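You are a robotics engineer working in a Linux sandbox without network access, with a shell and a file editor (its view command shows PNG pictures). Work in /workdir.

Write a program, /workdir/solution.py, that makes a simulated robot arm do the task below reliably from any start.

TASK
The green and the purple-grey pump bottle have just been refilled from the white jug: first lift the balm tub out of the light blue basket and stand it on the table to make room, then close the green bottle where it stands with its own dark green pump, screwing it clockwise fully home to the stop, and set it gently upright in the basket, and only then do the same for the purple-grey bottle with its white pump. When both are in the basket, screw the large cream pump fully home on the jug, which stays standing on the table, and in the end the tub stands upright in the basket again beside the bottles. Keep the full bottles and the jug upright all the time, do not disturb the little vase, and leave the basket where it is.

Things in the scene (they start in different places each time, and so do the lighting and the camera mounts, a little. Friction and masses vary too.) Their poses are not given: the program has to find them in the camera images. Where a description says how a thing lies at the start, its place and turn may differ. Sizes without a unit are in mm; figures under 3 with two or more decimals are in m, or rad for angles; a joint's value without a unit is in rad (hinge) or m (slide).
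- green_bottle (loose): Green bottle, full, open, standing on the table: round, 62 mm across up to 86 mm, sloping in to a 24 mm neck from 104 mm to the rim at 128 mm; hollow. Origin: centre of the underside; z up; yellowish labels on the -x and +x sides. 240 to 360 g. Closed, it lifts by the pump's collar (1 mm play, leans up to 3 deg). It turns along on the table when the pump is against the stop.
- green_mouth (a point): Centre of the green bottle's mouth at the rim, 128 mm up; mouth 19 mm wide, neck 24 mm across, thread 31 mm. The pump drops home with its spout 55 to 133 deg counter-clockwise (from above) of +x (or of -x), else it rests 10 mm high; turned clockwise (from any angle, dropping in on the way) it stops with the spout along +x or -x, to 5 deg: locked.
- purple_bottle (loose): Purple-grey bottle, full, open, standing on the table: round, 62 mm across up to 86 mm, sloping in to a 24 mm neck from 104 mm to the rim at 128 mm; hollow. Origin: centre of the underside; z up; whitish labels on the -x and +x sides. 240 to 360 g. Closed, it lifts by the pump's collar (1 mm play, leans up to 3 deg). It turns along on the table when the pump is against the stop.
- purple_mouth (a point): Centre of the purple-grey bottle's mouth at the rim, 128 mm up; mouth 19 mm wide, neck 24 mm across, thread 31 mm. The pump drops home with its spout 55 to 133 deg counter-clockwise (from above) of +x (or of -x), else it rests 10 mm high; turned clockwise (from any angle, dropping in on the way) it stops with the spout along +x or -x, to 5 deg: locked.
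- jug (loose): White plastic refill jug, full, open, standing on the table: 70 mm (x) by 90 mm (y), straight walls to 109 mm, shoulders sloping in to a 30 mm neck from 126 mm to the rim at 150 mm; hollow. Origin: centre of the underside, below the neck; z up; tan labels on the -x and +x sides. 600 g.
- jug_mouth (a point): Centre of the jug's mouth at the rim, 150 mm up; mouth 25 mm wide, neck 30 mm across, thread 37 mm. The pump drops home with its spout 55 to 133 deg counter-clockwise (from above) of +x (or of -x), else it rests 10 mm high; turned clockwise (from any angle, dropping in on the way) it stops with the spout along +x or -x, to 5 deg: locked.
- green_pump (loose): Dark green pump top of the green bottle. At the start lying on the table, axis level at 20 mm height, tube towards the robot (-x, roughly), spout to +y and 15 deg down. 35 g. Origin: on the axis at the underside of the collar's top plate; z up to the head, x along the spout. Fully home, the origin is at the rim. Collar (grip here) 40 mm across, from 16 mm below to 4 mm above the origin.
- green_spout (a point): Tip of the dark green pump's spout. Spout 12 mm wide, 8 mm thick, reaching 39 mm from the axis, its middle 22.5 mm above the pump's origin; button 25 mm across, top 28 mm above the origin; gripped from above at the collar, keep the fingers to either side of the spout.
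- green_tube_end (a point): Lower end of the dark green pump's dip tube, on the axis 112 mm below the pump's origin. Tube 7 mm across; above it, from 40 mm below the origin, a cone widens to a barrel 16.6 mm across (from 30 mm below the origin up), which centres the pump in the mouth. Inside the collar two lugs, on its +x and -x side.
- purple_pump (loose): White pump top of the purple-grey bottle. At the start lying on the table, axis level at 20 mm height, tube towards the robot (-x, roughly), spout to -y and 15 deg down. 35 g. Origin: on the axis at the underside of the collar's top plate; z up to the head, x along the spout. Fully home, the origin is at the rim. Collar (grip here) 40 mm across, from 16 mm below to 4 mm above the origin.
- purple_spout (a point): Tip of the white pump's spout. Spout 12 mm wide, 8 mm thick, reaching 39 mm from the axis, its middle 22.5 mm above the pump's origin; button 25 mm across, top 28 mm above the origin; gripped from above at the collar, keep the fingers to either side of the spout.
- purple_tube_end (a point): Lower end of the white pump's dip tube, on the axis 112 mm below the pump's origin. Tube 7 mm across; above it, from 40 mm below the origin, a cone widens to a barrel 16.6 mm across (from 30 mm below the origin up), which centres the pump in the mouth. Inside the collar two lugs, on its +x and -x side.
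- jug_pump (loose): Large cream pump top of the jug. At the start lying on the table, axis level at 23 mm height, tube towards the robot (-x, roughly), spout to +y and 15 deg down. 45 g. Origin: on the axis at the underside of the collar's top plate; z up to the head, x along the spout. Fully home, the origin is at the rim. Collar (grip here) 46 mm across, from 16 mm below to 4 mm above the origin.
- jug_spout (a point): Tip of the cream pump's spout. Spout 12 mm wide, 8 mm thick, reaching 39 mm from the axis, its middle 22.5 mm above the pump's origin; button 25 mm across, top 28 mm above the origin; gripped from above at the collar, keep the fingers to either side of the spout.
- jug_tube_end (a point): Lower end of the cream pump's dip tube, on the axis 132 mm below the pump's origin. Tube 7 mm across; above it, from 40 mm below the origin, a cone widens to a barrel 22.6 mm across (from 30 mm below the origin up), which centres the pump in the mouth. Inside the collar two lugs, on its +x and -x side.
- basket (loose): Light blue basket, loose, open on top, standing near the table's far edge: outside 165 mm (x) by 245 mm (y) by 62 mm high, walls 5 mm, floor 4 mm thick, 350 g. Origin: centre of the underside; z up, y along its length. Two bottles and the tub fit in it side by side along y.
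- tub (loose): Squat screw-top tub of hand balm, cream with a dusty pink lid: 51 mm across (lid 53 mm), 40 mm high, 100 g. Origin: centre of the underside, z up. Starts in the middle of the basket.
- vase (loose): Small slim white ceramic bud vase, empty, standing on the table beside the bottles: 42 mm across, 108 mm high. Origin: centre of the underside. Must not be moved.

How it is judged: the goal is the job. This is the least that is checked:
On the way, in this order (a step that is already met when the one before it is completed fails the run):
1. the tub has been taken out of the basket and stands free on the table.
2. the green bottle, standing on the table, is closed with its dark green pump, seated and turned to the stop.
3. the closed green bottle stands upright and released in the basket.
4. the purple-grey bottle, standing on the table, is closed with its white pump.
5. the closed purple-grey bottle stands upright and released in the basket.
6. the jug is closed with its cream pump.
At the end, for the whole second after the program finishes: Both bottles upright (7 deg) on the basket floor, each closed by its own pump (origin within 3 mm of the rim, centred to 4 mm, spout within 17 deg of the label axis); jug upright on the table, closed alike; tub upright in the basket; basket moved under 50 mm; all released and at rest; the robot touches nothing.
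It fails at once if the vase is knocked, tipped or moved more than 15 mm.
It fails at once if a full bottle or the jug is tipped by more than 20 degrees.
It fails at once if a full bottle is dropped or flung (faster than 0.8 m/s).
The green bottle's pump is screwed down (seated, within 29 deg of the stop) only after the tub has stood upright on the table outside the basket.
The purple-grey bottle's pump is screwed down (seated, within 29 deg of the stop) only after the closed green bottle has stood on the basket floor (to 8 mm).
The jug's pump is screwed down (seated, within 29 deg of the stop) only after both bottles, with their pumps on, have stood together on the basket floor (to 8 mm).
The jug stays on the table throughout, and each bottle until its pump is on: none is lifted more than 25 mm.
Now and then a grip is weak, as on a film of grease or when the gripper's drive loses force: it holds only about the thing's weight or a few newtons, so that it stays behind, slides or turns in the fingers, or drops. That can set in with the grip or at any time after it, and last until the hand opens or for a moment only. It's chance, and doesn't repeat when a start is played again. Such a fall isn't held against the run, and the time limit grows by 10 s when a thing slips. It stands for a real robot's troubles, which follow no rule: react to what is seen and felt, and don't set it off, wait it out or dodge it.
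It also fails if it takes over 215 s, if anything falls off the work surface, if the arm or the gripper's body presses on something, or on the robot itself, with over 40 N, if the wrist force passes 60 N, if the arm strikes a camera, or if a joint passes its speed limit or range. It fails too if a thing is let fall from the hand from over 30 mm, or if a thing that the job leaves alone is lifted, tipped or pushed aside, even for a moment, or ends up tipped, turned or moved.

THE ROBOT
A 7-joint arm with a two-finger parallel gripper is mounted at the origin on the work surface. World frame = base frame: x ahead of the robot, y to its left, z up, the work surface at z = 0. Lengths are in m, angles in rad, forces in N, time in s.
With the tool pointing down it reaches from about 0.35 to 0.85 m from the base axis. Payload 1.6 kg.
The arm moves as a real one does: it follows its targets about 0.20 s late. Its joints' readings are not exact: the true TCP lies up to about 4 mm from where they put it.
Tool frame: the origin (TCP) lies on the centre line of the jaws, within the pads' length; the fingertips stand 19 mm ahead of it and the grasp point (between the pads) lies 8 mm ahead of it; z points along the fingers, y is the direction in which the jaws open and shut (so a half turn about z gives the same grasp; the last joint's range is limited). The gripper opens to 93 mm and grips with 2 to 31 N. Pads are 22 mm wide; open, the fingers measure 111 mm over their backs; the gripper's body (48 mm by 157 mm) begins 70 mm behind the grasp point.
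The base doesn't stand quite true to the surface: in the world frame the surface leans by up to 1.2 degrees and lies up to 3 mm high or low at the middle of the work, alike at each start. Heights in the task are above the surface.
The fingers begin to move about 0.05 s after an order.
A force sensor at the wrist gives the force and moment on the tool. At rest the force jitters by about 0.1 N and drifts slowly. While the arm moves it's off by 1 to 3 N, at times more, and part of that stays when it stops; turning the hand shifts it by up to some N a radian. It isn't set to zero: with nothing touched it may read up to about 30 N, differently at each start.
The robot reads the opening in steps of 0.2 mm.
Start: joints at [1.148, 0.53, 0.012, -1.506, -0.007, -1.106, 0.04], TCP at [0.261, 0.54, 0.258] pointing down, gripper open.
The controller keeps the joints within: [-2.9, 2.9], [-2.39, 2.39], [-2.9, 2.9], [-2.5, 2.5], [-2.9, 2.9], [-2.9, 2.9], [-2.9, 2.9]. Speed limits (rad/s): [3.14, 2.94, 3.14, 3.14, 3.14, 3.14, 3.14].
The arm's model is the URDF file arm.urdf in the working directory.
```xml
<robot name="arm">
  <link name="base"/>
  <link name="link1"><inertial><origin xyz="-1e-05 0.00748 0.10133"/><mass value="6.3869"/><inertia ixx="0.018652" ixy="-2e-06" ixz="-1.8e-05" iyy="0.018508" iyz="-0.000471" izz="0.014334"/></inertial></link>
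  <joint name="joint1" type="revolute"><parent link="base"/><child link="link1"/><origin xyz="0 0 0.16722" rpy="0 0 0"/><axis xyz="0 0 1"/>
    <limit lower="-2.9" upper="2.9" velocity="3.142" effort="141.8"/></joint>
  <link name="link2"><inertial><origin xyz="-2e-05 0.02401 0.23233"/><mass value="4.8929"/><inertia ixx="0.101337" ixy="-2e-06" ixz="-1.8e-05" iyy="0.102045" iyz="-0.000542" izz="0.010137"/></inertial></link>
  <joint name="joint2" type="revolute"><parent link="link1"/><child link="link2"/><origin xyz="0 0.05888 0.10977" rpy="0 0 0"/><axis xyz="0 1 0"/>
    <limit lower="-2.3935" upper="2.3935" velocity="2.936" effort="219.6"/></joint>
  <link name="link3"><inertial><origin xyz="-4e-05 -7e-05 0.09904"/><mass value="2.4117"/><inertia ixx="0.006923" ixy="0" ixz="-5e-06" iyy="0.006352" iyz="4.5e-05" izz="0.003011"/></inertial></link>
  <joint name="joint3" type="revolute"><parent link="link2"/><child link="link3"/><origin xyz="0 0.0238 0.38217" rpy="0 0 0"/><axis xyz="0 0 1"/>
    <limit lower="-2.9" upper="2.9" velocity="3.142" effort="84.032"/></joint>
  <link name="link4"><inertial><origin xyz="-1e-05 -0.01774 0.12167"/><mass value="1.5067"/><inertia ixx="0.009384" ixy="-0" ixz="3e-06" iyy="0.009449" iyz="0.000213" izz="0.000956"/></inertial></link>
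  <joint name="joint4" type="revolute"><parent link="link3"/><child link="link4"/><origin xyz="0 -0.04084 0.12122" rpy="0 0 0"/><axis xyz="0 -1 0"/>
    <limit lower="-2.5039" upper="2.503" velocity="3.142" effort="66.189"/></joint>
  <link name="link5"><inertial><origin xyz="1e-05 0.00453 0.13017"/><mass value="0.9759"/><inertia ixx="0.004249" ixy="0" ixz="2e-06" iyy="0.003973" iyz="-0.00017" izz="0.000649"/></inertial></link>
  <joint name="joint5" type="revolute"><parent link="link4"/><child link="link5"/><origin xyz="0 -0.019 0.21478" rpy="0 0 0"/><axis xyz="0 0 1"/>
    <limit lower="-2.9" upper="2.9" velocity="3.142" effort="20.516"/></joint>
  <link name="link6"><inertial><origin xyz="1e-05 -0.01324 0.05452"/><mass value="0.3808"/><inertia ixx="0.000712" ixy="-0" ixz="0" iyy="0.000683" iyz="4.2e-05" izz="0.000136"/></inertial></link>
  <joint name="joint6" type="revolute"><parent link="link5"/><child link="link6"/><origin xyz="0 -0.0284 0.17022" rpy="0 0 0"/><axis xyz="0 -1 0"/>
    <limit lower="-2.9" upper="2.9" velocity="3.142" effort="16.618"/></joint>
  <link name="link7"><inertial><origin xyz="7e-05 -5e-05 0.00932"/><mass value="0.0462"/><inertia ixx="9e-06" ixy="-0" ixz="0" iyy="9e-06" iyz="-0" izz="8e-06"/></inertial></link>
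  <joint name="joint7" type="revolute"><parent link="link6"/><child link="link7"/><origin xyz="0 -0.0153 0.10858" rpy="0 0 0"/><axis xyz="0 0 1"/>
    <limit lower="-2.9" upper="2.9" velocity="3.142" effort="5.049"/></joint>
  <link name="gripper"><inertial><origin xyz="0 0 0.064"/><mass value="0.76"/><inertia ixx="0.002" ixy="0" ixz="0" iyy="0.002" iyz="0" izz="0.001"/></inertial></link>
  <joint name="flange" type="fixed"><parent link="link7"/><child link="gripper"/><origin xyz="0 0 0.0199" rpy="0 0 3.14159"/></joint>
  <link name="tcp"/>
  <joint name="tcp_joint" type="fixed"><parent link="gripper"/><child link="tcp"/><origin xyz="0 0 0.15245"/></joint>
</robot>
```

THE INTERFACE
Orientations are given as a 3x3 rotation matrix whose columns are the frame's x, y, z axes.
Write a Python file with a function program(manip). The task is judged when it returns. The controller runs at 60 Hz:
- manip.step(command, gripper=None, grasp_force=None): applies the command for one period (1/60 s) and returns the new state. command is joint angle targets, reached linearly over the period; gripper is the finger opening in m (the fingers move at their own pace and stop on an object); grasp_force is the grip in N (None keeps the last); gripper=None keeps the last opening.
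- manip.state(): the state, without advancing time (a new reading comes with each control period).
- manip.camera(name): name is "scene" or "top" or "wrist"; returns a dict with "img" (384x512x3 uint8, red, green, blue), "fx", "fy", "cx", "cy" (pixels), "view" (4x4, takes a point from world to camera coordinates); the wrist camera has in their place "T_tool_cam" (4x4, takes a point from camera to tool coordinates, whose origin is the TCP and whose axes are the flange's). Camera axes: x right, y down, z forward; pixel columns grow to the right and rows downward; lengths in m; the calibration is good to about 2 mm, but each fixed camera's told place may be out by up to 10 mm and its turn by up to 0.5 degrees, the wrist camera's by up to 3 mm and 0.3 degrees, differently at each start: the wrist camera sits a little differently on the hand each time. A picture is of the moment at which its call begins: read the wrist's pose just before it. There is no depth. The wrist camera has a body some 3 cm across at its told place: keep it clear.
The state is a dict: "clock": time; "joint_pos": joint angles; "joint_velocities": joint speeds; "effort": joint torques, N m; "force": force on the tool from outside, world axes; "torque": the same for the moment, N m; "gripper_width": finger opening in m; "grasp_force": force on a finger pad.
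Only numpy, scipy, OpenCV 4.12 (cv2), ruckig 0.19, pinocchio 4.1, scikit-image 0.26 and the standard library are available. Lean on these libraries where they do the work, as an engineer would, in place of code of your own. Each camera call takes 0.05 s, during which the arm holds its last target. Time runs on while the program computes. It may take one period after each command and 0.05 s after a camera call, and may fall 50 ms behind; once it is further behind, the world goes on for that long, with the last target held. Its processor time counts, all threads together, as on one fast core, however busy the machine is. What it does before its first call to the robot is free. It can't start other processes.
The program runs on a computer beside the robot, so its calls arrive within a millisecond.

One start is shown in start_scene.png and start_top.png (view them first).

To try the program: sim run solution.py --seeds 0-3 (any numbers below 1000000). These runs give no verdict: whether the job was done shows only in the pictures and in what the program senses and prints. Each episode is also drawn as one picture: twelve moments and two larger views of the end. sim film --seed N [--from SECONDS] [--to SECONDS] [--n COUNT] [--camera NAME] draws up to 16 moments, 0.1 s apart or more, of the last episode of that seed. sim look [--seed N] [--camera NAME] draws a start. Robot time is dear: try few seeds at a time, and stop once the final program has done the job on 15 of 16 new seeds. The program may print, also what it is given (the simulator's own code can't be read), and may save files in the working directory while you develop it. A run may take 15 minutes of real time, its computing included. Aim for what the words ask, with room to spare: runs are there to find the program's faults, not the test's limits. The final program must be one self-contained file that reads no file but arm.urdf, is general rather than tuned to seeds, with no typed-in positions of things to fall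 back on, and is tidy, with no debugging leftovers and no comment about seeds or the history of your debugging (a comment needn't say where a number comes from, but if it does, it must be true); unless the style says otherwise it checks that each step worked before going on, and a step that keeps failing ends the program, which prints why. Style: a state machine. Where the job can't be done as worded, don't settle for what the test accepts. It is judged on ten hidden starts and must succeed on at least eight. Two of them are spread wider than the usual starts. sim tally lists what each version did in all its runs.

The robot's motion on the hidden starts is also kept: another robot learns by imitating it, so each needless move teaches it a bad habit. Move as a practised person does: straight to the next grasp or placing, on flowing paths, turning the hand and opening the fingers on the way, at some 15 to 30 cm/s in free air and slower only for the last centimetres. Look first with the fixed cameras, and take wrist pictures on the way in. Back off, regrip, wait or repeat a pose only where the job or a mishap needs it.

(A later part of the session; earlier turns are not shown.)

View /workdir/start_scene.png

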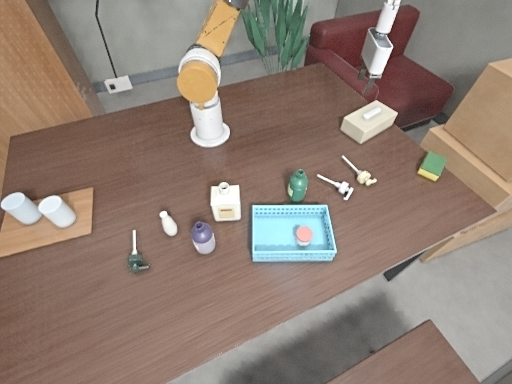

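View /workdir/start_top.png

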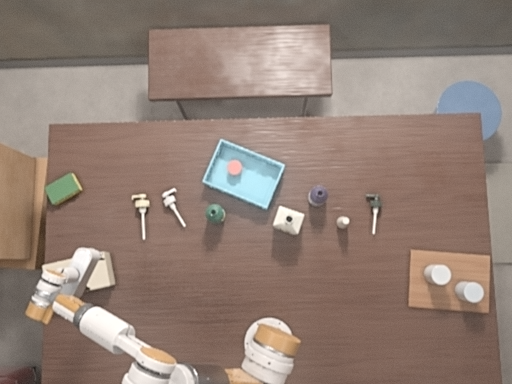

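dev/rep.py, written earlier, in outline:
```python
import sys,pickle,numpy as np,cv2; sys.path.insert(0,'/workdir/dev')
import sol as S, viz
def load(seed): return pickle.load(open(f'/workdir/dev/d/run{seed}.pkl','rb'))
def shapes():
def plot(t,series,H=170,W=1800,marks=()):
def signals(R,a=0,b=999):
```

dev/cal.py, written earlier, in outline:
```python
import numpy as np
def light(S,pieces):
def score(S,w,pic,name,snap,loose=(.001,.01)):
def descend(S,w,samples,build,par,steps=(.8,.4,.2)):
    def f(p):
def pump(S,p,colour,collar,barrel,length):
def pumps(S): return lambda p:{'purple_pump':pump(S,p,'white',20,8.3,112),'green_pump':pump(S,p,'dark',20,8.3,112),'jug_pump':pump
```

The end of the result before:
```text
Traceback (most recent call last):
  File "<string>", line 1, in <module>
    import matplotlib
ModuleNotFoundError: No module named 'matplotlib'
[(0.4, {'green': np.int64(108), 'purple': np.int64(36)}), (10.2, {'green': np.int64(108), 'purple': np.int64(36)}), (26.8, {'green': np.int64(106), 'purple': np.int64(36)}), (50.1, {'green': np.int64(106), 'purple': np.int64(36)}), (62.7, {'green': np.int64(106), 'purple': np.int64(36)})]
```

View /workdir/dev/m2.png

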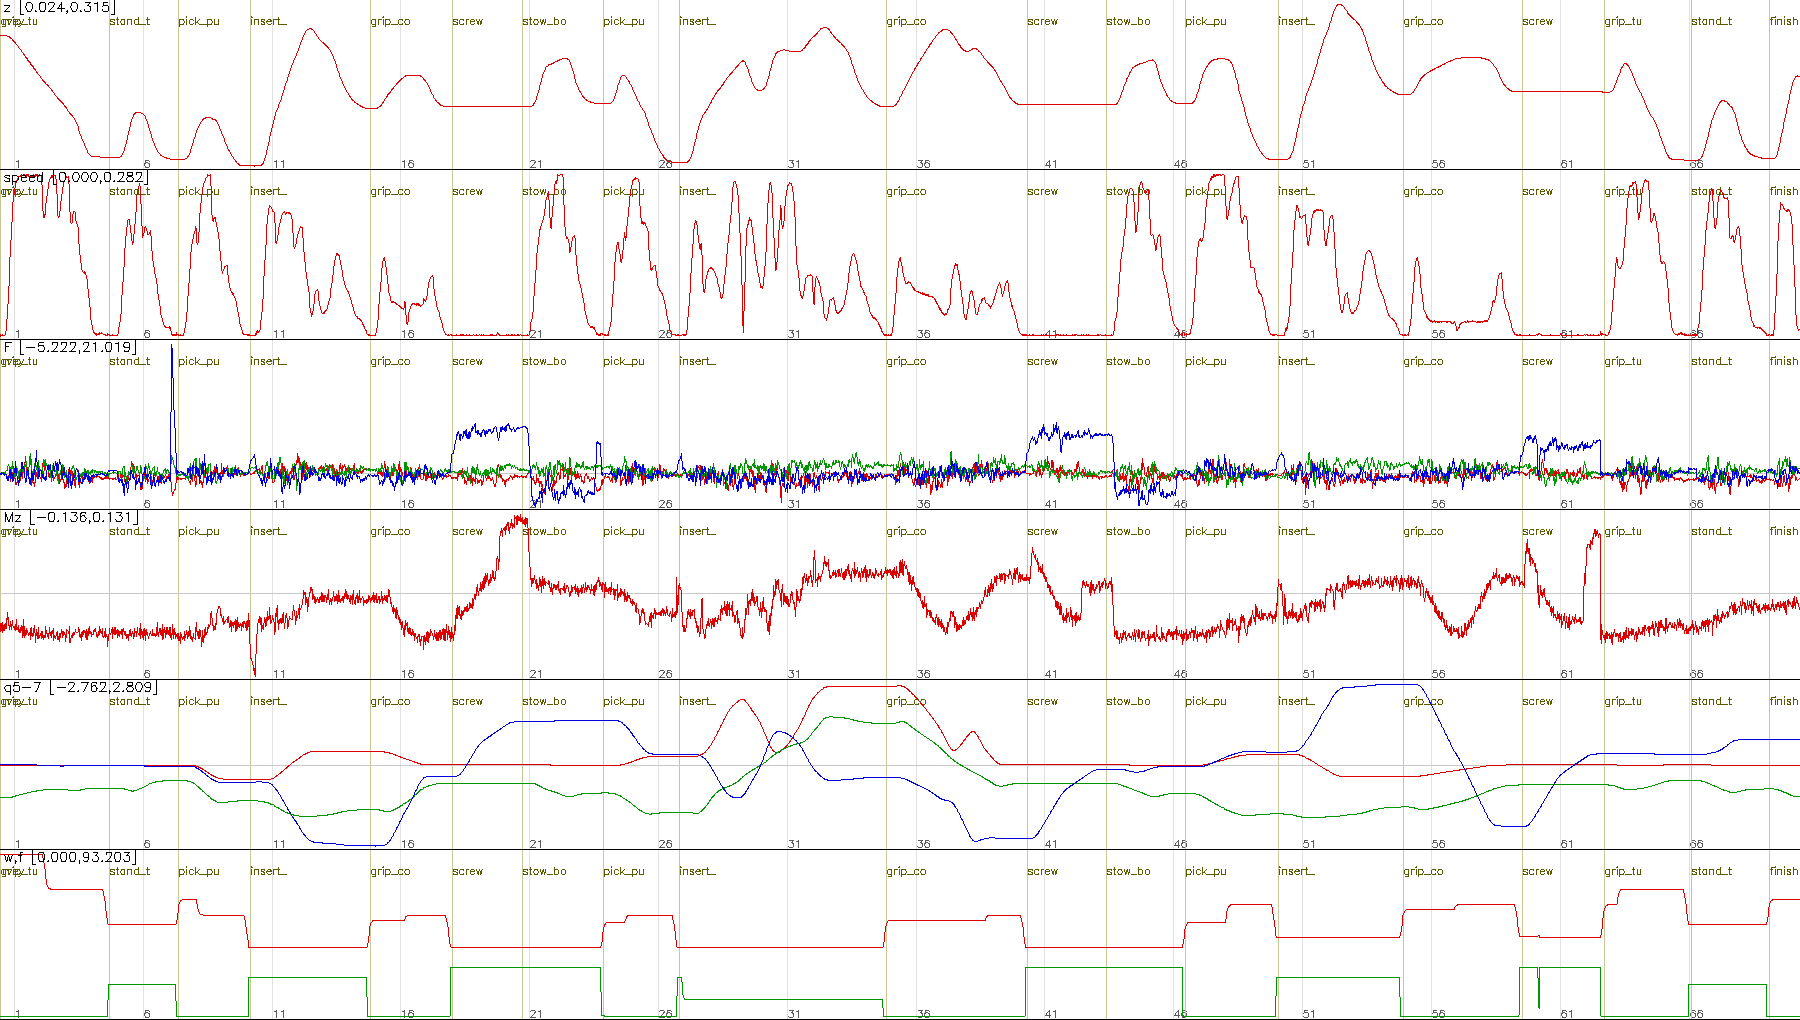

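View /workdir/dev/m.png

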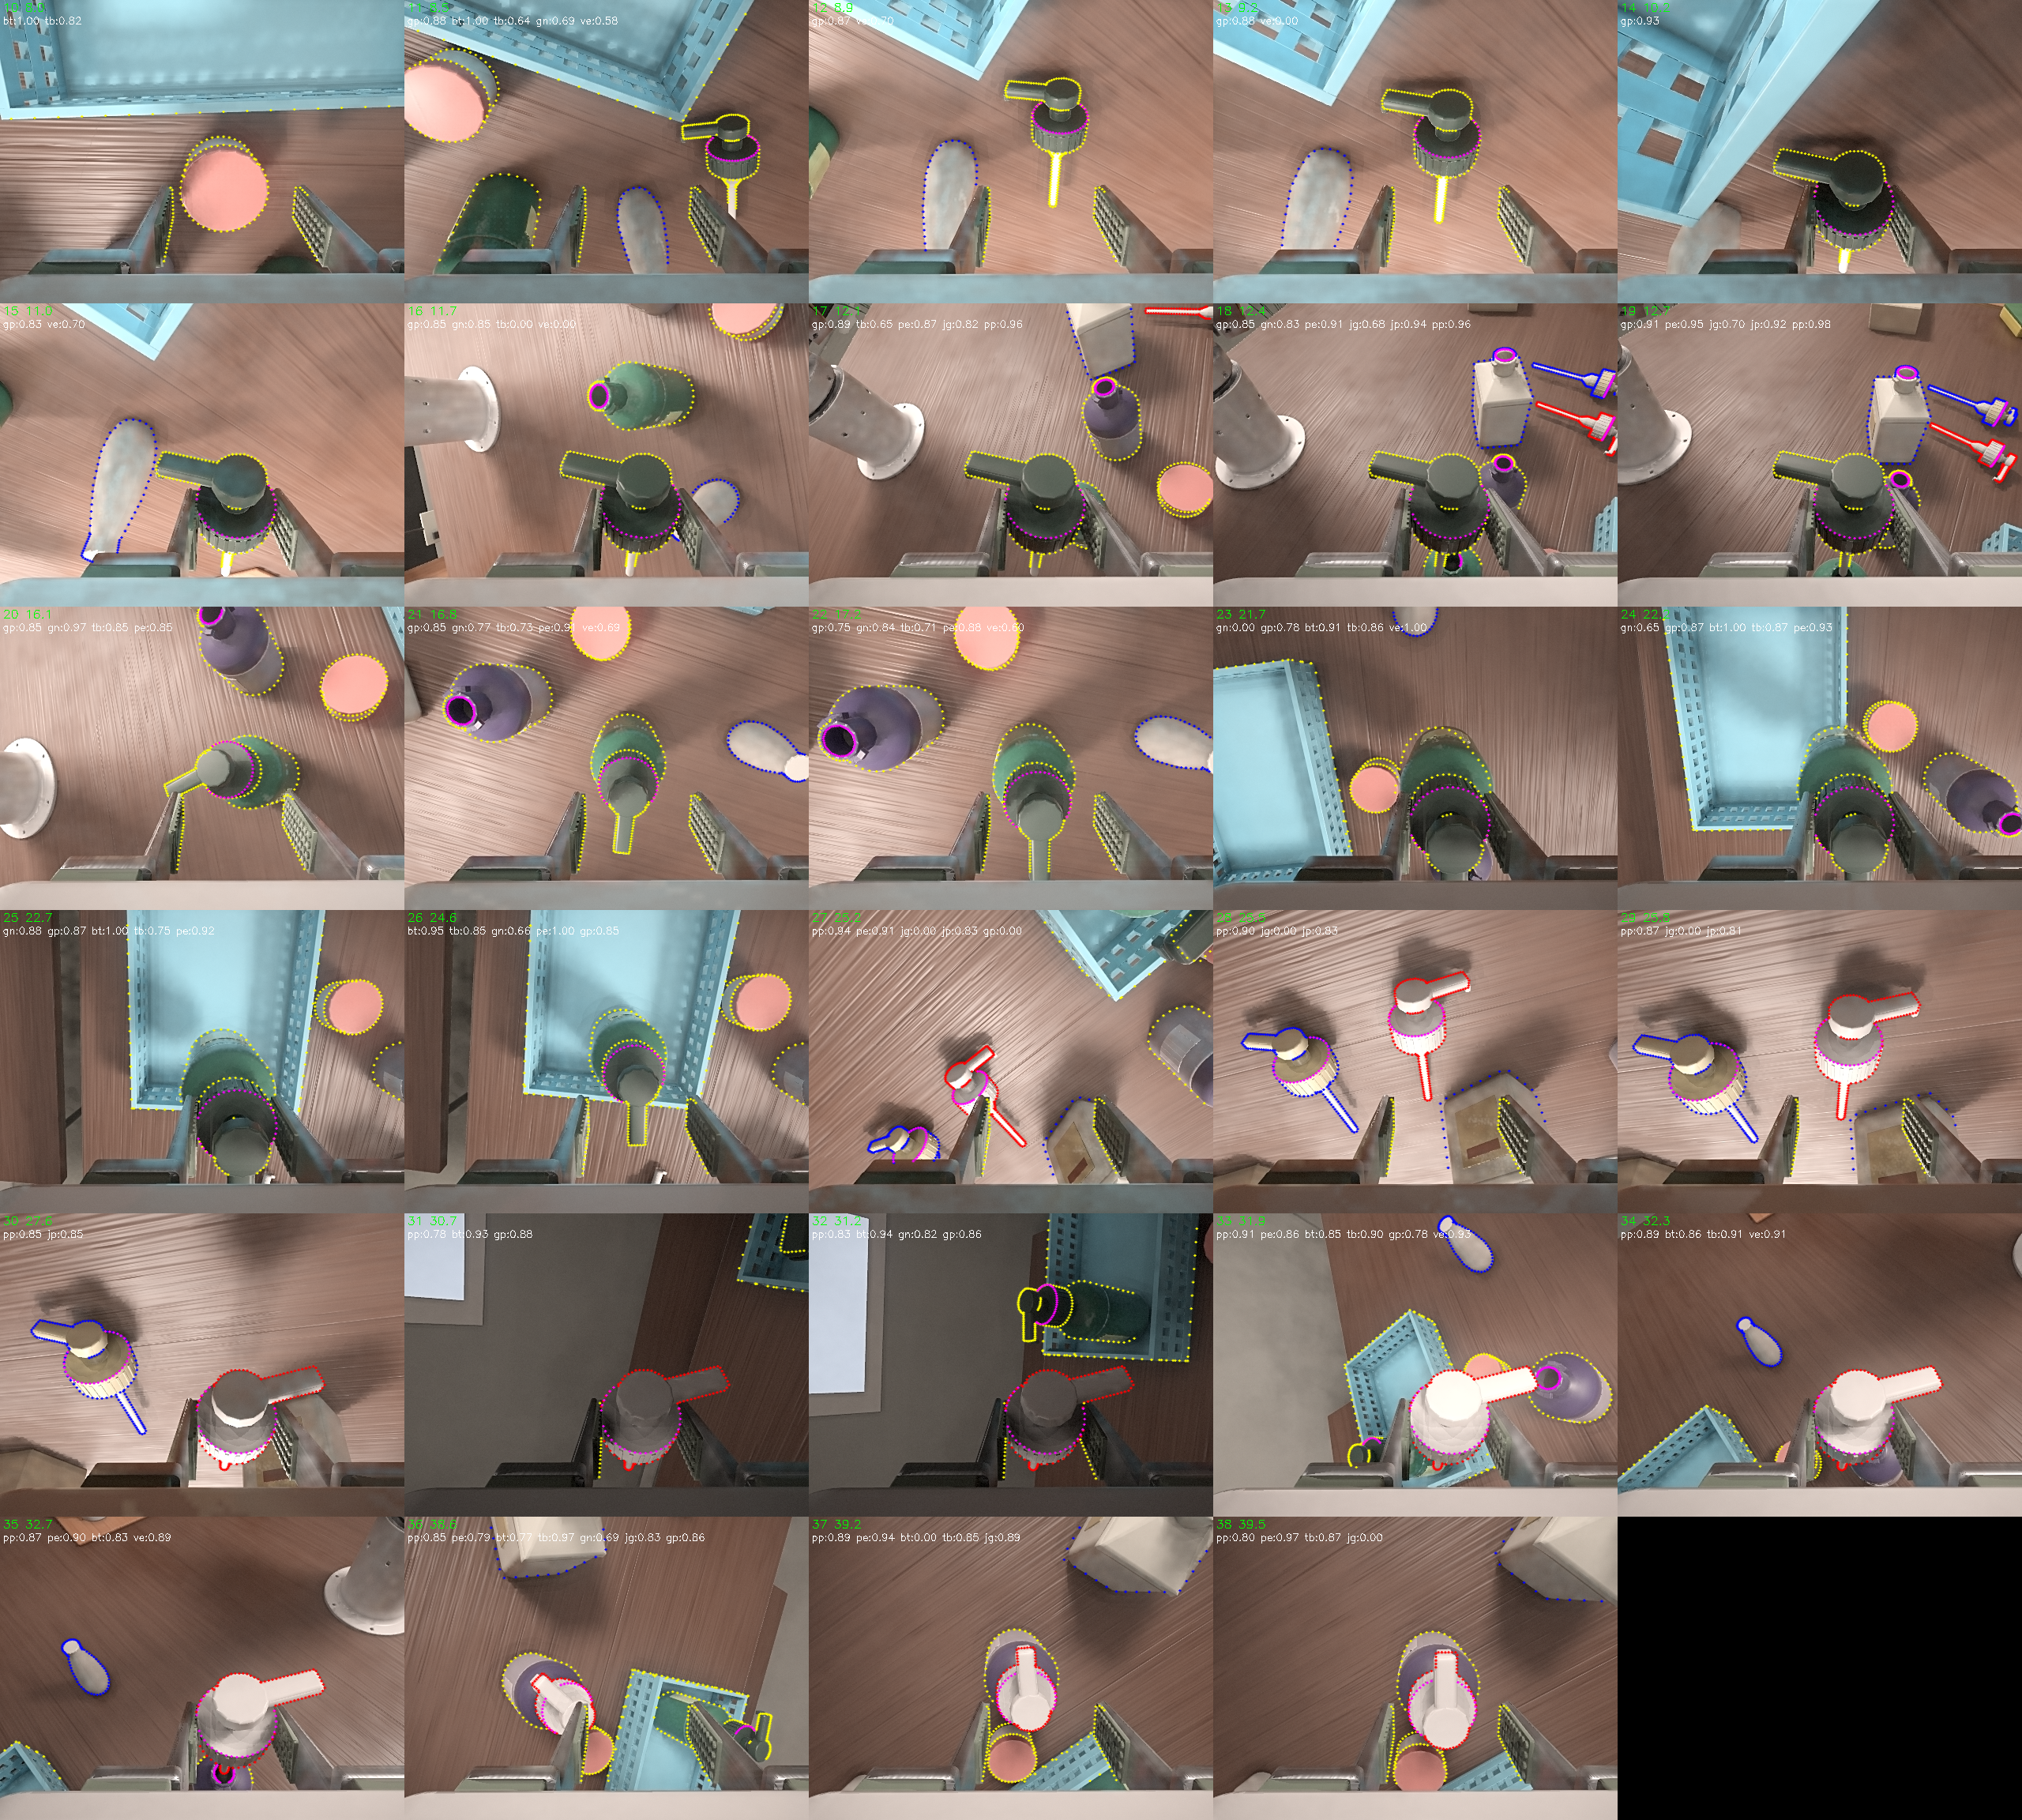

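```bash
cd /workdir; cat > dev/t6.py <<'E'
import sys; sys.path.insert(0,'/workdir/dev')
from rep import *
R=load(1); w=S.World(); ims=[]
for i,x,y in [(22,225,170),(38,225,165),(15,215,175),(35,240,175),(10,205,155),(11,0,50),(18,310,40),(33,370,130),(21,352,110)]:
    n,st,c,s0,s1=R['pics'][i]; w.restore(s1); w.set_opening(st['gripper_width']); ims.append(viz.draw(S,w,S.Picture(n,c,st['joint_pos']),c['img'],4)[4*y:4*y+640,4*x:4*x+640])
viz.grid(ims,3)
for i,(n,st,c,s0,s1) in enumerate(R['pics']):
    if 3<=i<=10 or i>len(R['pics'])-8:
        w.restore(s1); T=w.where('tub',w.tool(st['joint_pos'])); print(i,round(st['clock'],1),w.T['tub'][:3,3]*1000,(T[2,3]-w.ground(T[:3,3]))*1000,w.plane*[57,57,1000],w.joint_offset*1000,(w.T['wrist'][:3,3]-c['T_tool_cam'][:3,3])*1000)
for a,b,k in((6.85,7.45,9),(23.2,23.7,25)):
  w.restore(R['pics'][k][4]); nm='tub' if k==9 else 'green'
  for q,g,s in R['steps']:
    if a<s['clock']<b and round(s['clock']*60)%2: T=w.where(nm,w.tool(s['joint_pos'])); C=w.where(nm,w.tool(q)); print(round(s['clock'],2),np.array([T[2,3],C[2,3]])*1000-w.ground(T[:3,3])*1000,s['force'][2].round(1))
E
python3 dev/t6.py
```

View /workdir/dev/m.png

```text
Traceback (most recent call last):
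  File "/workdir/dev/t6.py", line 6, in <module>
    viz.grid(ims,3)
    ~~~~~~~~^^^^^^^
  File "/workdir/dev/viz.py", line 14, in grid
    cv2.imwrite(f,np.vstack([np.hstack(ims[i:i+nc]) for i in range(0,len(ims),nc)]))
                  ~~~~~~~~~^^^^^^^^^^^^^^^^^^^^^^^^^^^^^^^^^^^^^^^^^^^^^^^^^^^^^^^^
ValueError: all the input array dimensions except for the concatenation axis must match exactly, but along dimension 1, the array at index 0 has size 1920 and the array at index 2 has size 1848
```

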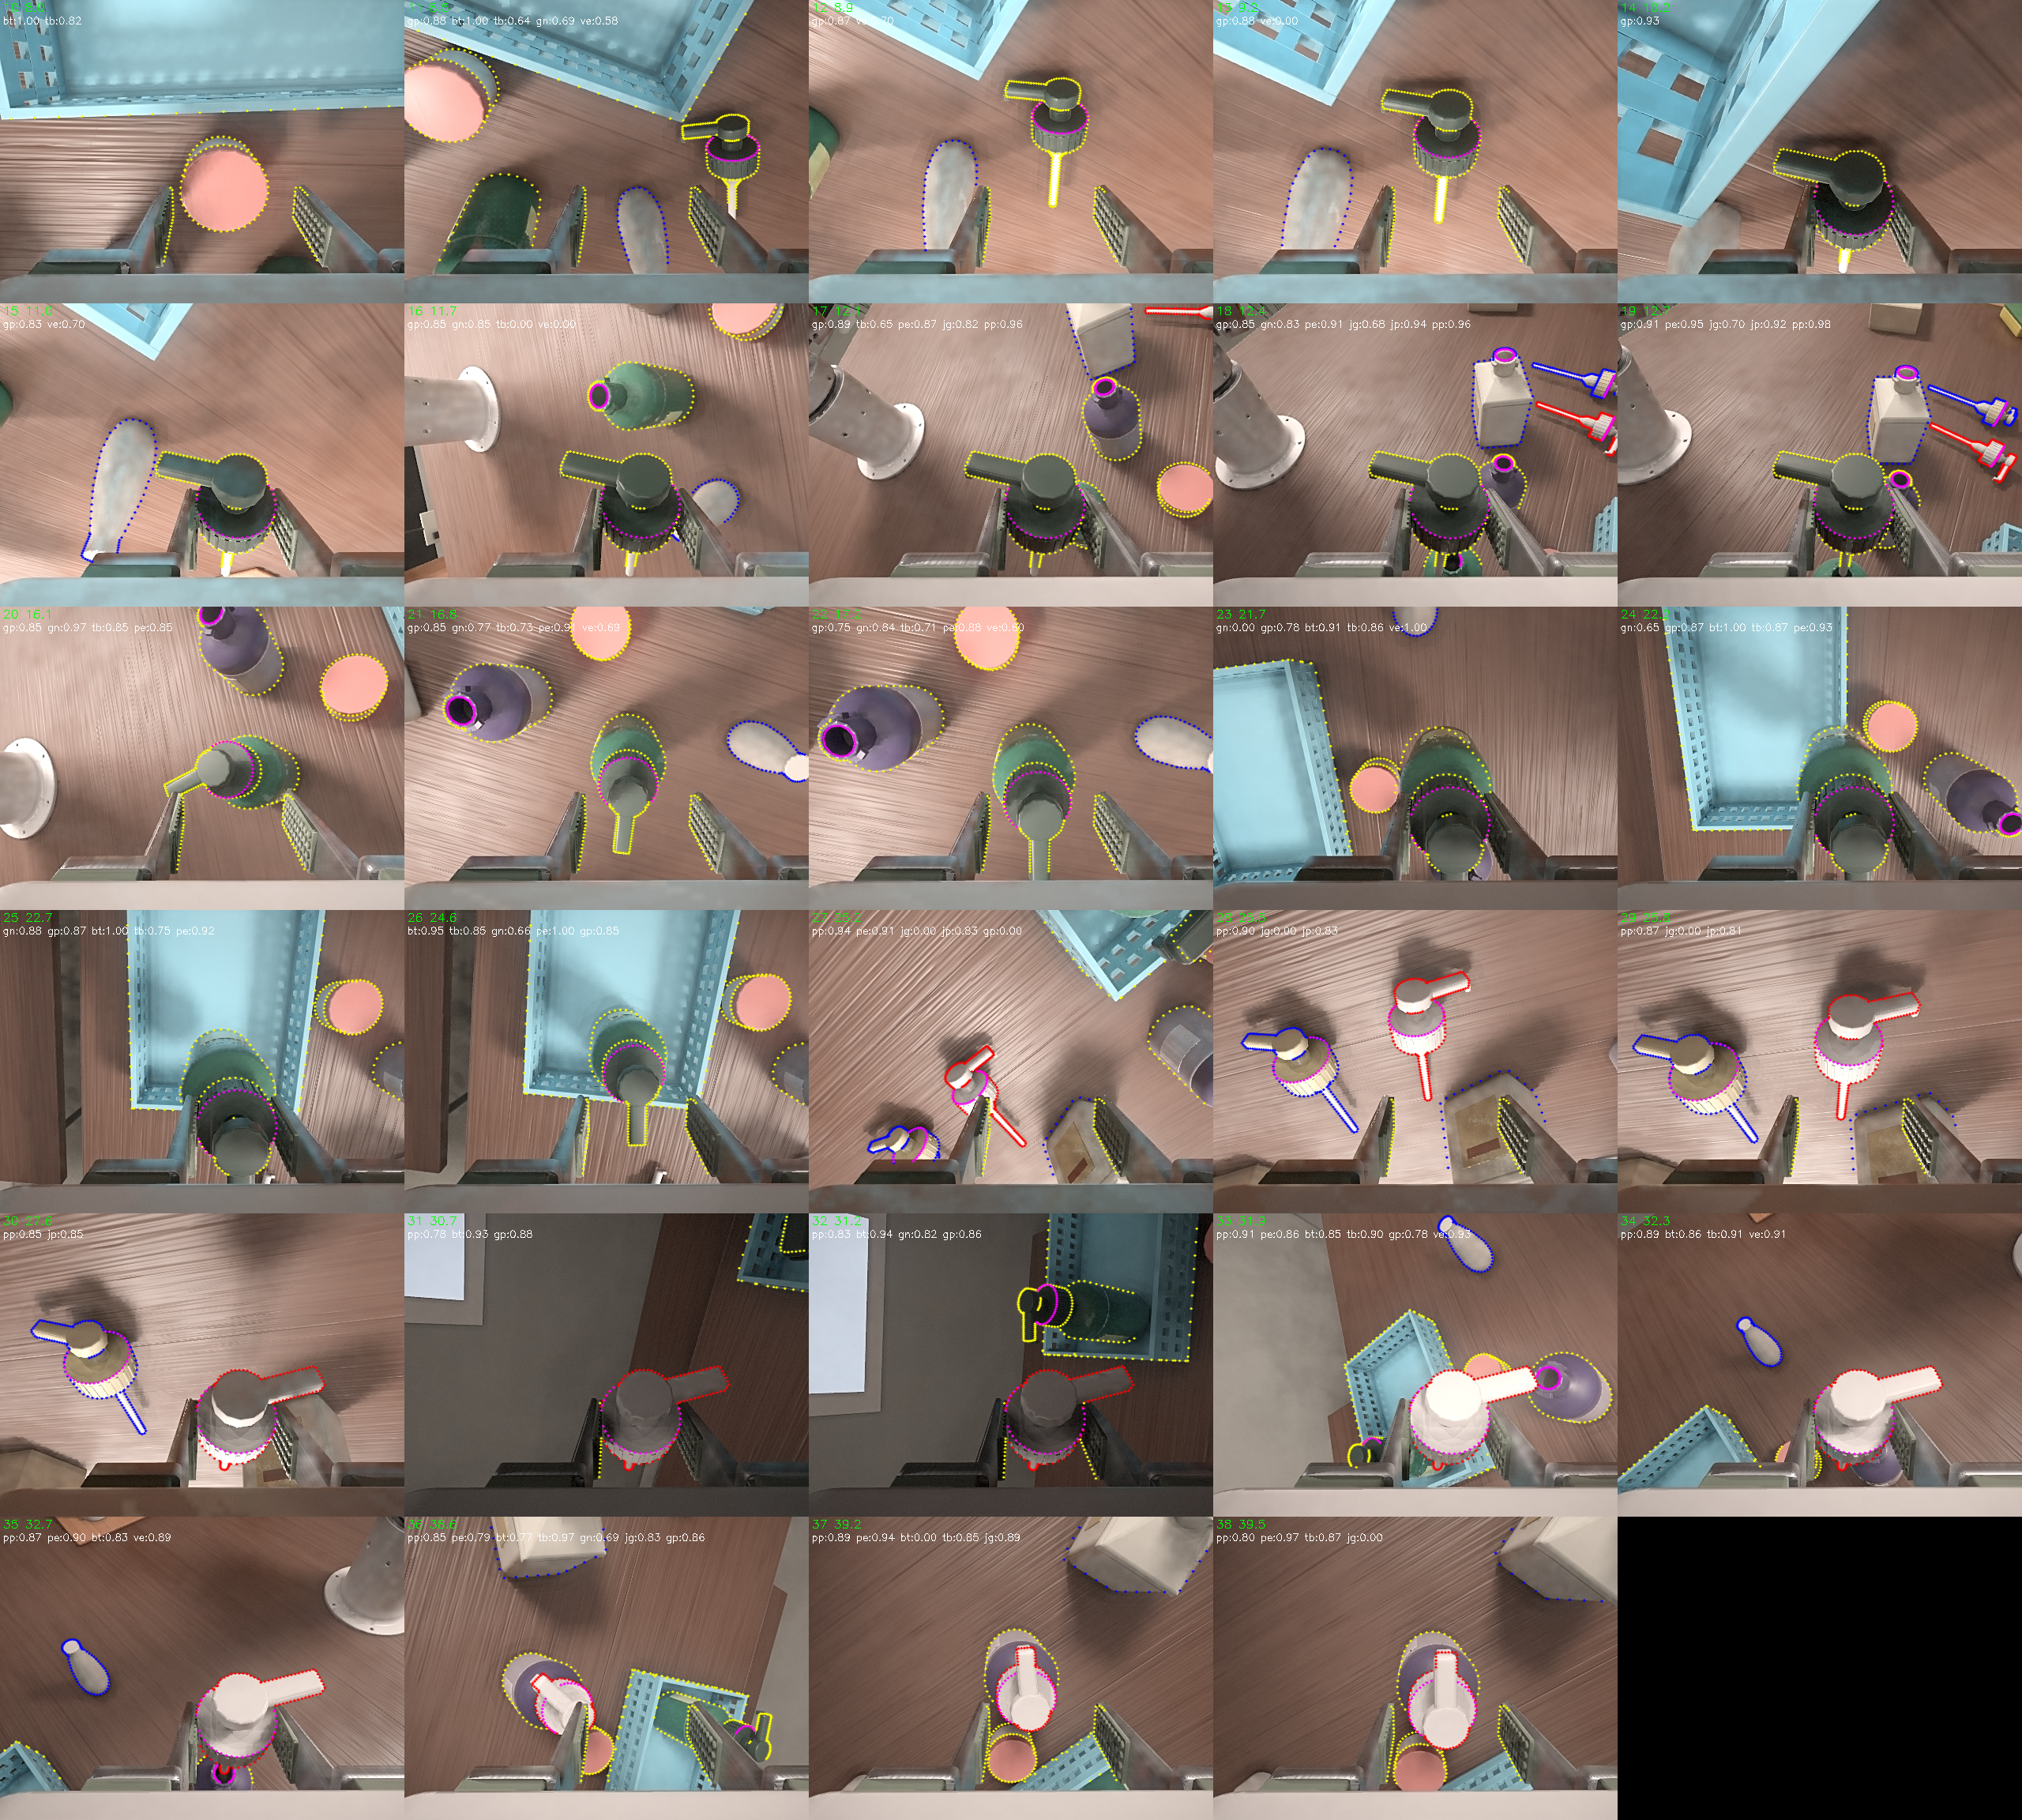

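```bash
cd /workdir; sed -i 's/(33,370,130)/(33,350,130)/' dev/t6.py; python3 dev/t6.py && python3 -c "
import cv2; a=cv2.imread('dev/m.png'); cv2.imwrite('dev/m.png',cv2.resize(a,None,fx=.8,fy=.8,interpolation=cv2.INTER_AREA))"
```

```text
3 2.0 [650.91  -1.15   5.  ] 4.028829108149095 [-0.27  0.55  1.46] [-0.93  1.52 -0.35 -0.13  1.48  0.95  1.39] [ 0.44  2.21 -0.28]
4 2.5 [652.47  -1.65   5.06] 4.053861039045156 [-0.2   0.67  1.38] [-2.05  1.52 -1.67 -0.03  0.61  0.97  1.3 ] [ 0.44  2.13 -0.28]
5 3.0 [652.62  -1.13   3.39] 3.1820594665441524 [-0.22  0.87  0.63] [-1.7   0.9  -1.93 -0.09  0.55  0.62  1.67] [ 0.52  2.05 -0.31]
6 3.4 [652.46  -1.51   2.82] 2.814610396750994 [-0.23  0.92  0.44] [-1.59  0.78 -2.08 -0.18  0.45  0.45  1.63] [ 0.53  2.03 -0.31]
7 4.7 [-0.32 -0.18 36.28] 2.5776518225051004 [-0.22  0.92  0.47] [-1.54  0.82 -2.16 -0.17  0.43  0.44  1.62] [ 0.55  2.05 -0.36]
8 5.8 [-0.95 -0.11 36.68] 82.99403287996958 [-0.22  0.89  0.6 ] [-1.45  1.   -2.23 -0.28  0.35  0.51  1.82] [ 0.56  2.02 -0.48]
9 6.2 [-1.46 -0.15 36.92] 61.47840348110662 [-0.23  0.88  0.72] [-1.34  1.03 -2.38 -0.03  0.49  0.39  1.96] [ 0.6   2.02 -0.5 ]
10 8.0 [520.97 -17.78  -0.33] -0.3661489276866809 [-0.23  0.97  0.23] [-1.54  0.93 -2.59 -0.24  0.85  0.25  1.86] [ 0.6   2.08 -0.54]
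55 63.1 [522.86 -19.09  -1.26] -0.8050564352031285 [-0.2   0.92 -0.24] [-0.68  1.5  -3.57  3.26 -3.82 -4.74  4.3 ] [0.9  2.62 0.57]
56 63.9 [522.68 -19.9   -0.77] -0.3122186471026488 [-0.2   0.92 -0.23] [-0.7   1.49 -3.54  3.3  -3.81 -4.74  4.29] [0.89 2.62 0.58]
57 64.4 [522.68 -19.44  -1.02] -0.6195728749153085 [-0.19  0.92 -0.18] [-0.7   1.41 -3.58  3.32 -3.79 -4.77  4.26] [0.92 2.61 0.56]
58 64.8 [522.61 -19.19  -1.39] -0.9851839074104854 [-0.2   0.92 -0.19] [-0.71  1.39 -3.56  3.36 -3.76 -4.77  4.25] [0.91 2.6  0.57]
59 66.9 [-1.05  0.02 36.5 ] 56.907620307319554 [-0.2   0.93 -0.15] [-0.77  1.37 -3.59  3.42 -3.72 -4.79  4.26] [0.93 2.6  0.56]
60 67.5 [-1.43  0.09 36.57] 106.04601601629852 [-0.19  0.93 -0.09] [-0.63  1.25 -3.6   3.37 -3.73 -4.79  4.28] [0.91 2.6  0.56]
61 67.9 [-1.64  0.15 36.64] 68.97608604877084 [-0.19  0.93 -0.1 ] [-0.6   1.28 -3.64  3.38 -3.73 -4.8   4.29] [0.92 2.59 0.56]
6.86 [ 1.37 -2.  ] -3.0
6.94 [ 0.12 -2.92] -2.6
6.96 [-0.11 -3.08] -2.5
7.04 [-1.3  -3.67] -3.0
7.06 [-1.55 -3.75] -3.0
7.14 [-1.86 -1.76] 16.9
7.16 [-1.87 -1.76] 14.9
7.24 [-1.78 -1.76] 5.0
7.26 [-1.79 -1.76] 4.9
7.34 [-1.84 -1.75] -1.8
7.36 [-1.84 -1.75] -1.7
7.44 [-1.82 -1.62] -1.6
23.24 [9.9  5.58] -5.1
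23.26 [9.47 5.38] -5.3
23.34 [7.75 4.38] -5.1
23.36 [7.47 4.18] -4.8
23.44 [6.22 3.27] -5.3
23.46 [5.96 3.11] -5.0
23.54 [4.8 2.5] -3.2
23.56 [4.64 2.42] -2.4
23.64 [4.27 4.49] 3.3
23.66 [4.31 4.49] 3.0
```

View /workdir/dev/m.png

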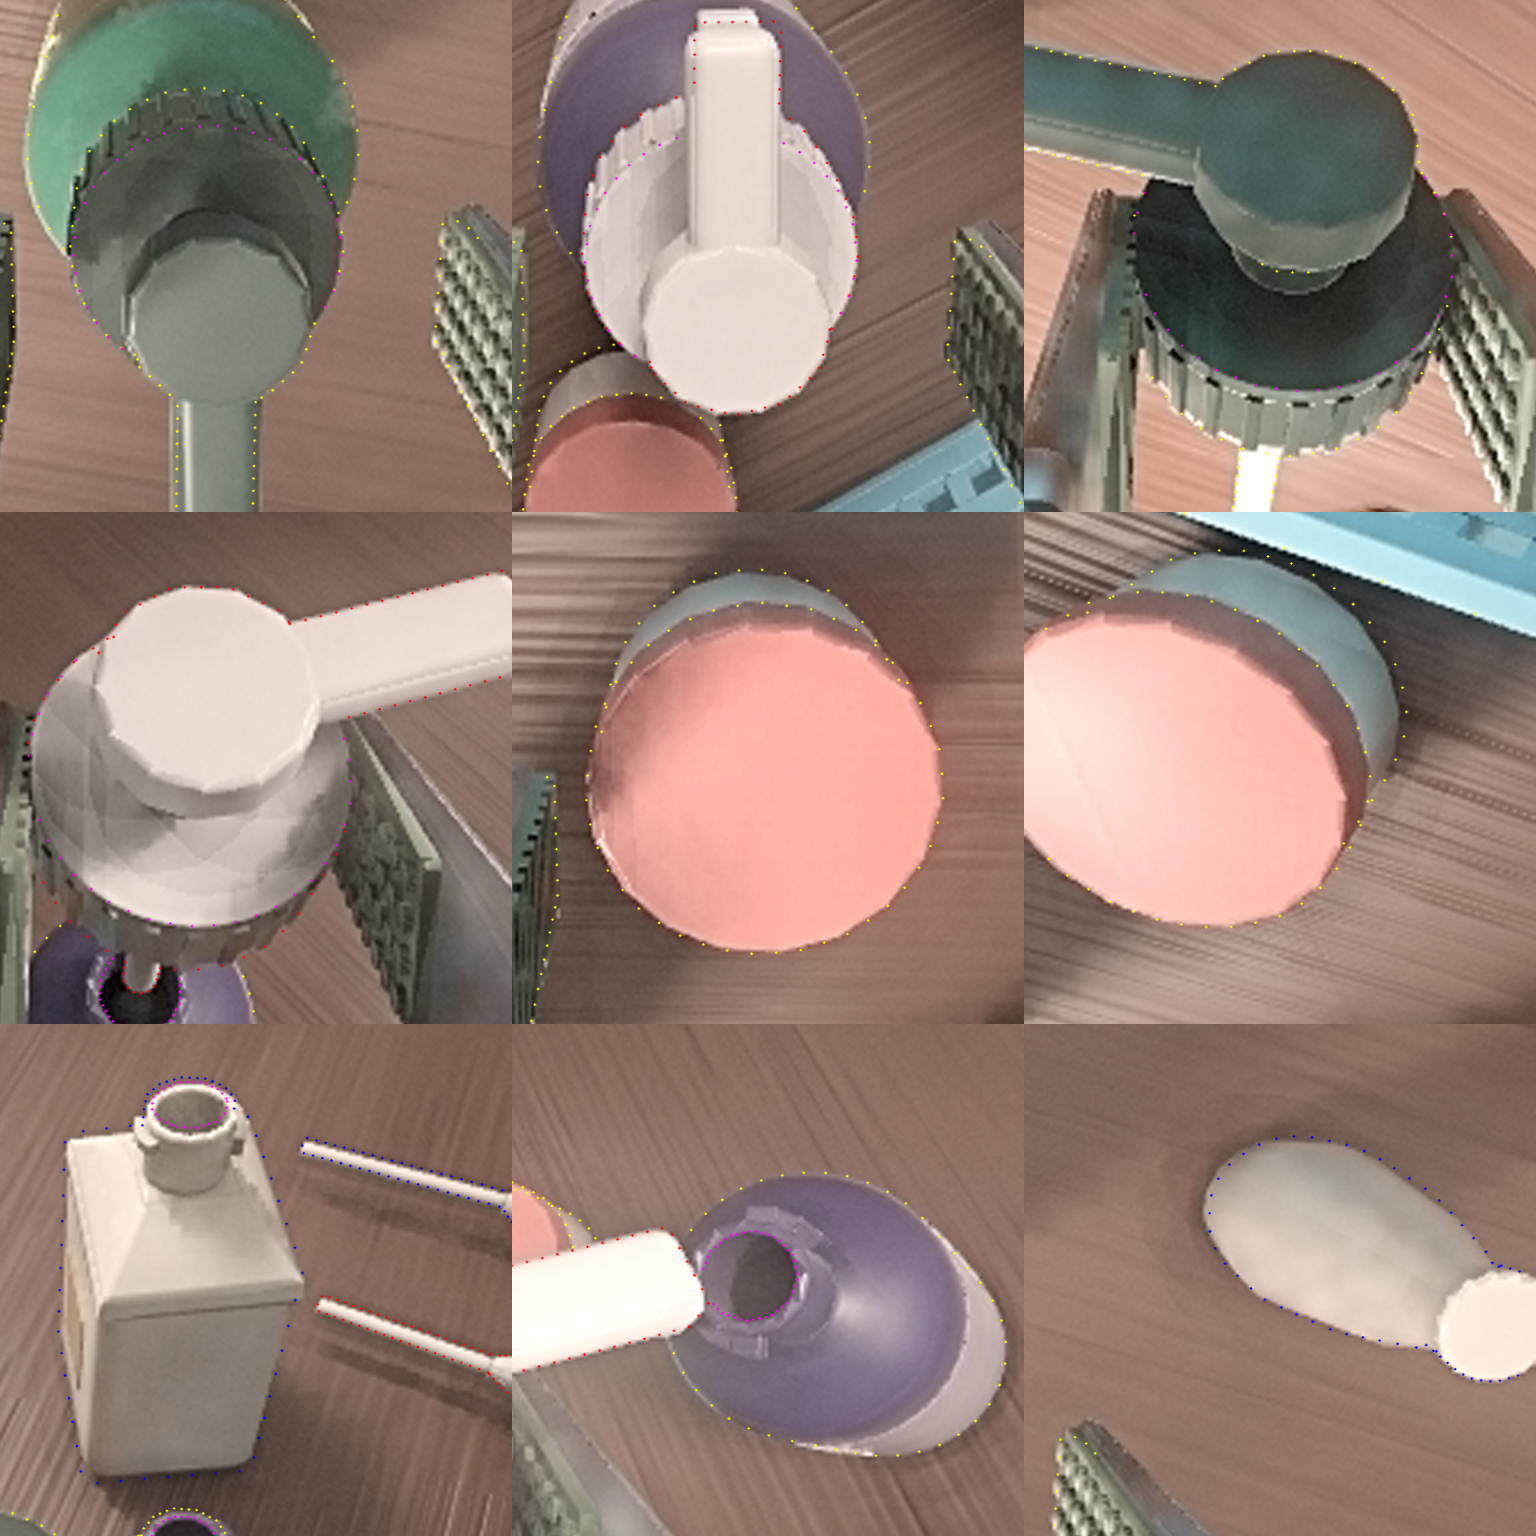

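```bash
cd /workdir; cat > dev/t7.py <<'E'
import sys; sys.path.insert(0,'/workdir/dev')
from rep import *; import cal
which=sys.argv[1]; w=S.World(); SM=[]
for seed in eval(sys.argv[2]):
  R=load(seed)
  for i,_,nm,r in R['fits']:
    if i>2 and r is not None and (('pump' in nm) if which=='pump' else nm==which or which=='bottle' and nm in('green','purple')):
        n,st,c,s0,s1=R['pics'][i]; w.restore(s1); w.set_opening(st['gripper_width']); tool=w.tool(st['joint_pos']); T=w.where(nm,tool); cam=w.where('wrist',tool)
        if np.linalg.norm(T[:3,3]-cam[:3,3])>(.26 if which=='pump' else .4): continue
        if which=='pump' and T[2,2]>.99 and nm not in w.on_tool:
            m=S.apply(w.T[nm[:-5]],S.Z*S.RIM[nm[:-5]]); w.T[nm]=S.pose([T[0,3],T[1,3],m[2]],T[:3,:3]); k=w.slot[nm].start+2; w.P[k,:]=w.P[:,k]=0
        SM.append((S.Picture(n,c,st['joint_pos']),nm,w.snapshot(),((.001,.001,0),.01) if T[2,2]>.99 else (.001,.01)))
print(len(SM)); P,lathe,box=S.Piece,S.lathe,S.box
if which=='pump':
    def pump(p,colour,collar,barrel,length):
        return [P(lathe([(p['t'],-length),(p['t'],-39)],12),'white'),P(lathe([(3.5,-40),(barrel,-30),(barrel,-15)],12),'white'),
      P(lathe([(collar+p['rib'],p['cb']),(collar+p['rib'],p['rt']),(collar+p['ct'],4)]),colour),P(lathe([(7,3),(7,18)],12)),
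      P(lathe([(p['br'],p['b0']),(p['br'],p['b1']-.8),(p['br']-.8,p['b1'])],12),colour),
      P(np.vstack([box((10,p['sl']),(-p['sw'],p['sw']),(p['s0']+p['sc'],p['s1']-p['sc'])),box((10,p['sl']-.8),(-p['sw']+p['sc'],p['sw']-p['sc']),(p['s0'],p['s1']))]),colour),P(box((33,39),(-3.5,3.5),(14.5,21))),S.disc(collar+p['cd'],4)]
    cal.descend(S,w,SM,lambda p:{'purple_pump':pump(p,'white',20,8.3,112),'green_pump':pump(p,'dark',20,8.3,112),'jug_pump':pump(p,'cream',23,11.3,132)},dict(t=3.5,rib=.4,cb=-16,rt=2.5,ct=0,cd=-.2,br=12.5,b0=18,b1=27.6,sl=38,sw=5.8,sc=1.4,s0=18.5,s1=26.3),(.5,.25))
if which=='tub': cal.descend(S,w,SM,lambda p:{'tub':[P(lathe([(p['r0'],0),(p['r'],3),(p['r'],29)]),'white'),P(lathe([(p['l'],p['z']),(p['l'],39),(p['l2'],40)]),'pink')]},dict(r0=24,r=25.2,l=26.1,l2=25.5,z=29))
if which=='bottle': cal.descend(S,w,SM,cal.bottles(S),dict(r0=28.5,r=31,ra=27.6,rb=21,zt=104,n=12,m=9.2))
if which=='jug':
    def jug(p):
        def ring(a,b,z): return np.vstack([box((-a,a),(p['c']-b,b-p['c']),(z,)),box((p['c']-a,a-p['c']),(-b,b),(z,))])
        return {'jug':[P(np.vstack([ring(p['a']-p['f'],p['b']-p['f'],0),ring(p['a'],p['b'],3),ring(p['a'],p['b'],p['h']),lathe([(16,126)],8)]),'white'),P(lathe([(p['n'],125),(p['n'],150)],12),'white'),S.disc(p['m'],150,12)]}
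    cal.descend(S,w,SM,jug,dict(a=35,b=45,c=3,f=1.5,h=109,n=15,m=12.3))
E
export OMP_NUM_THREADS=1; for k in pump tub bottle jug; do python3 dev/t7.py $k '[1]' > dev/cal_$k.log 2>&1 & done; wait; tail -n 5 dev/cal_*.log
```

```text
==> dev/cal_bottle.log <==
29
start 0.6060639334830547
0.611 {'r0': 29.3, 'r': 31, 'ra': 27.6, 'rb': 21.8, 'zt': 104, 'n': 12, 'm': 9.2}
0.626 {'r0': 29.3, 'r': 30.6, 'ra': 28.8, 'rb': 21.8, 'zt': 104, 'n': 12, 'm': 9.2}
0.636 {'r0': 29.1, 'r': 30.6, 'ra': 28.8, 'rb': 21.8, 'zt': 104, 'n': 12, 'm': 9.4}

==> dev/cal_jug.log <==
14
start 0.49613319059839817
0.573 {'a': 34.2, 'b': 44.2, 'c': 3, 'f': 2.3, 'h': 109.8, 'n': 15, 'm': 12.3}
0.578 {'a': 34.2, 'b': 44.2, 'c': 3, 'f': 2.7, 'h': 109.8, 'n': 15, 'm': 11.9}
0.586 {'a': 34.0, 'b': 44.4, 'c': 3, 'f': 2.5, 'h': 109.8, 'n': 14.8, 'm': 12.1}

==> dev/cal_pump.log <==
52
start 0.5641384382911176
0.605 {'t': 3.0, 'rib': -0.1, 'cb': -16, 'rt': 2.5, 'ct': 0, 'cd': -0.2, 'br': 12.0, 'b0': 17.5, 'b1': 27.6, 'sl': 38.5, 'sw': 5.3, 'sc': 1.4, 's0': 18.5, 's1': 26.3}
0.615 {'t': 3.25, 'rib': -0.1, 'cb': -16, 'rt': 2.5, 'ct': 0, 'cd': -0.2, 'br': 12.0, 'b0': 17.5, 'b1': 27.35, 'sl': 38.5, 'sw': 5.3, 'sc': 1.4, 's0': 18.5, 's1': 26.3}

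==> dev/cal_tub.log <==
26
start 0.566612051537158
0.649 {'r0': 24, 'r': 25.2, 'l': 26.1, 'l2': 26.3, 'z': 28.2}
0.649 {'r0': 24, 'r': 25.2, 'l': 26.1, 'l2': 26.3, 'z': 28.2}
0.649 {'r0': 24, 'r': 25.2, 'l': 26.1, 'l2': 26.3, 'z': 28.2}
```

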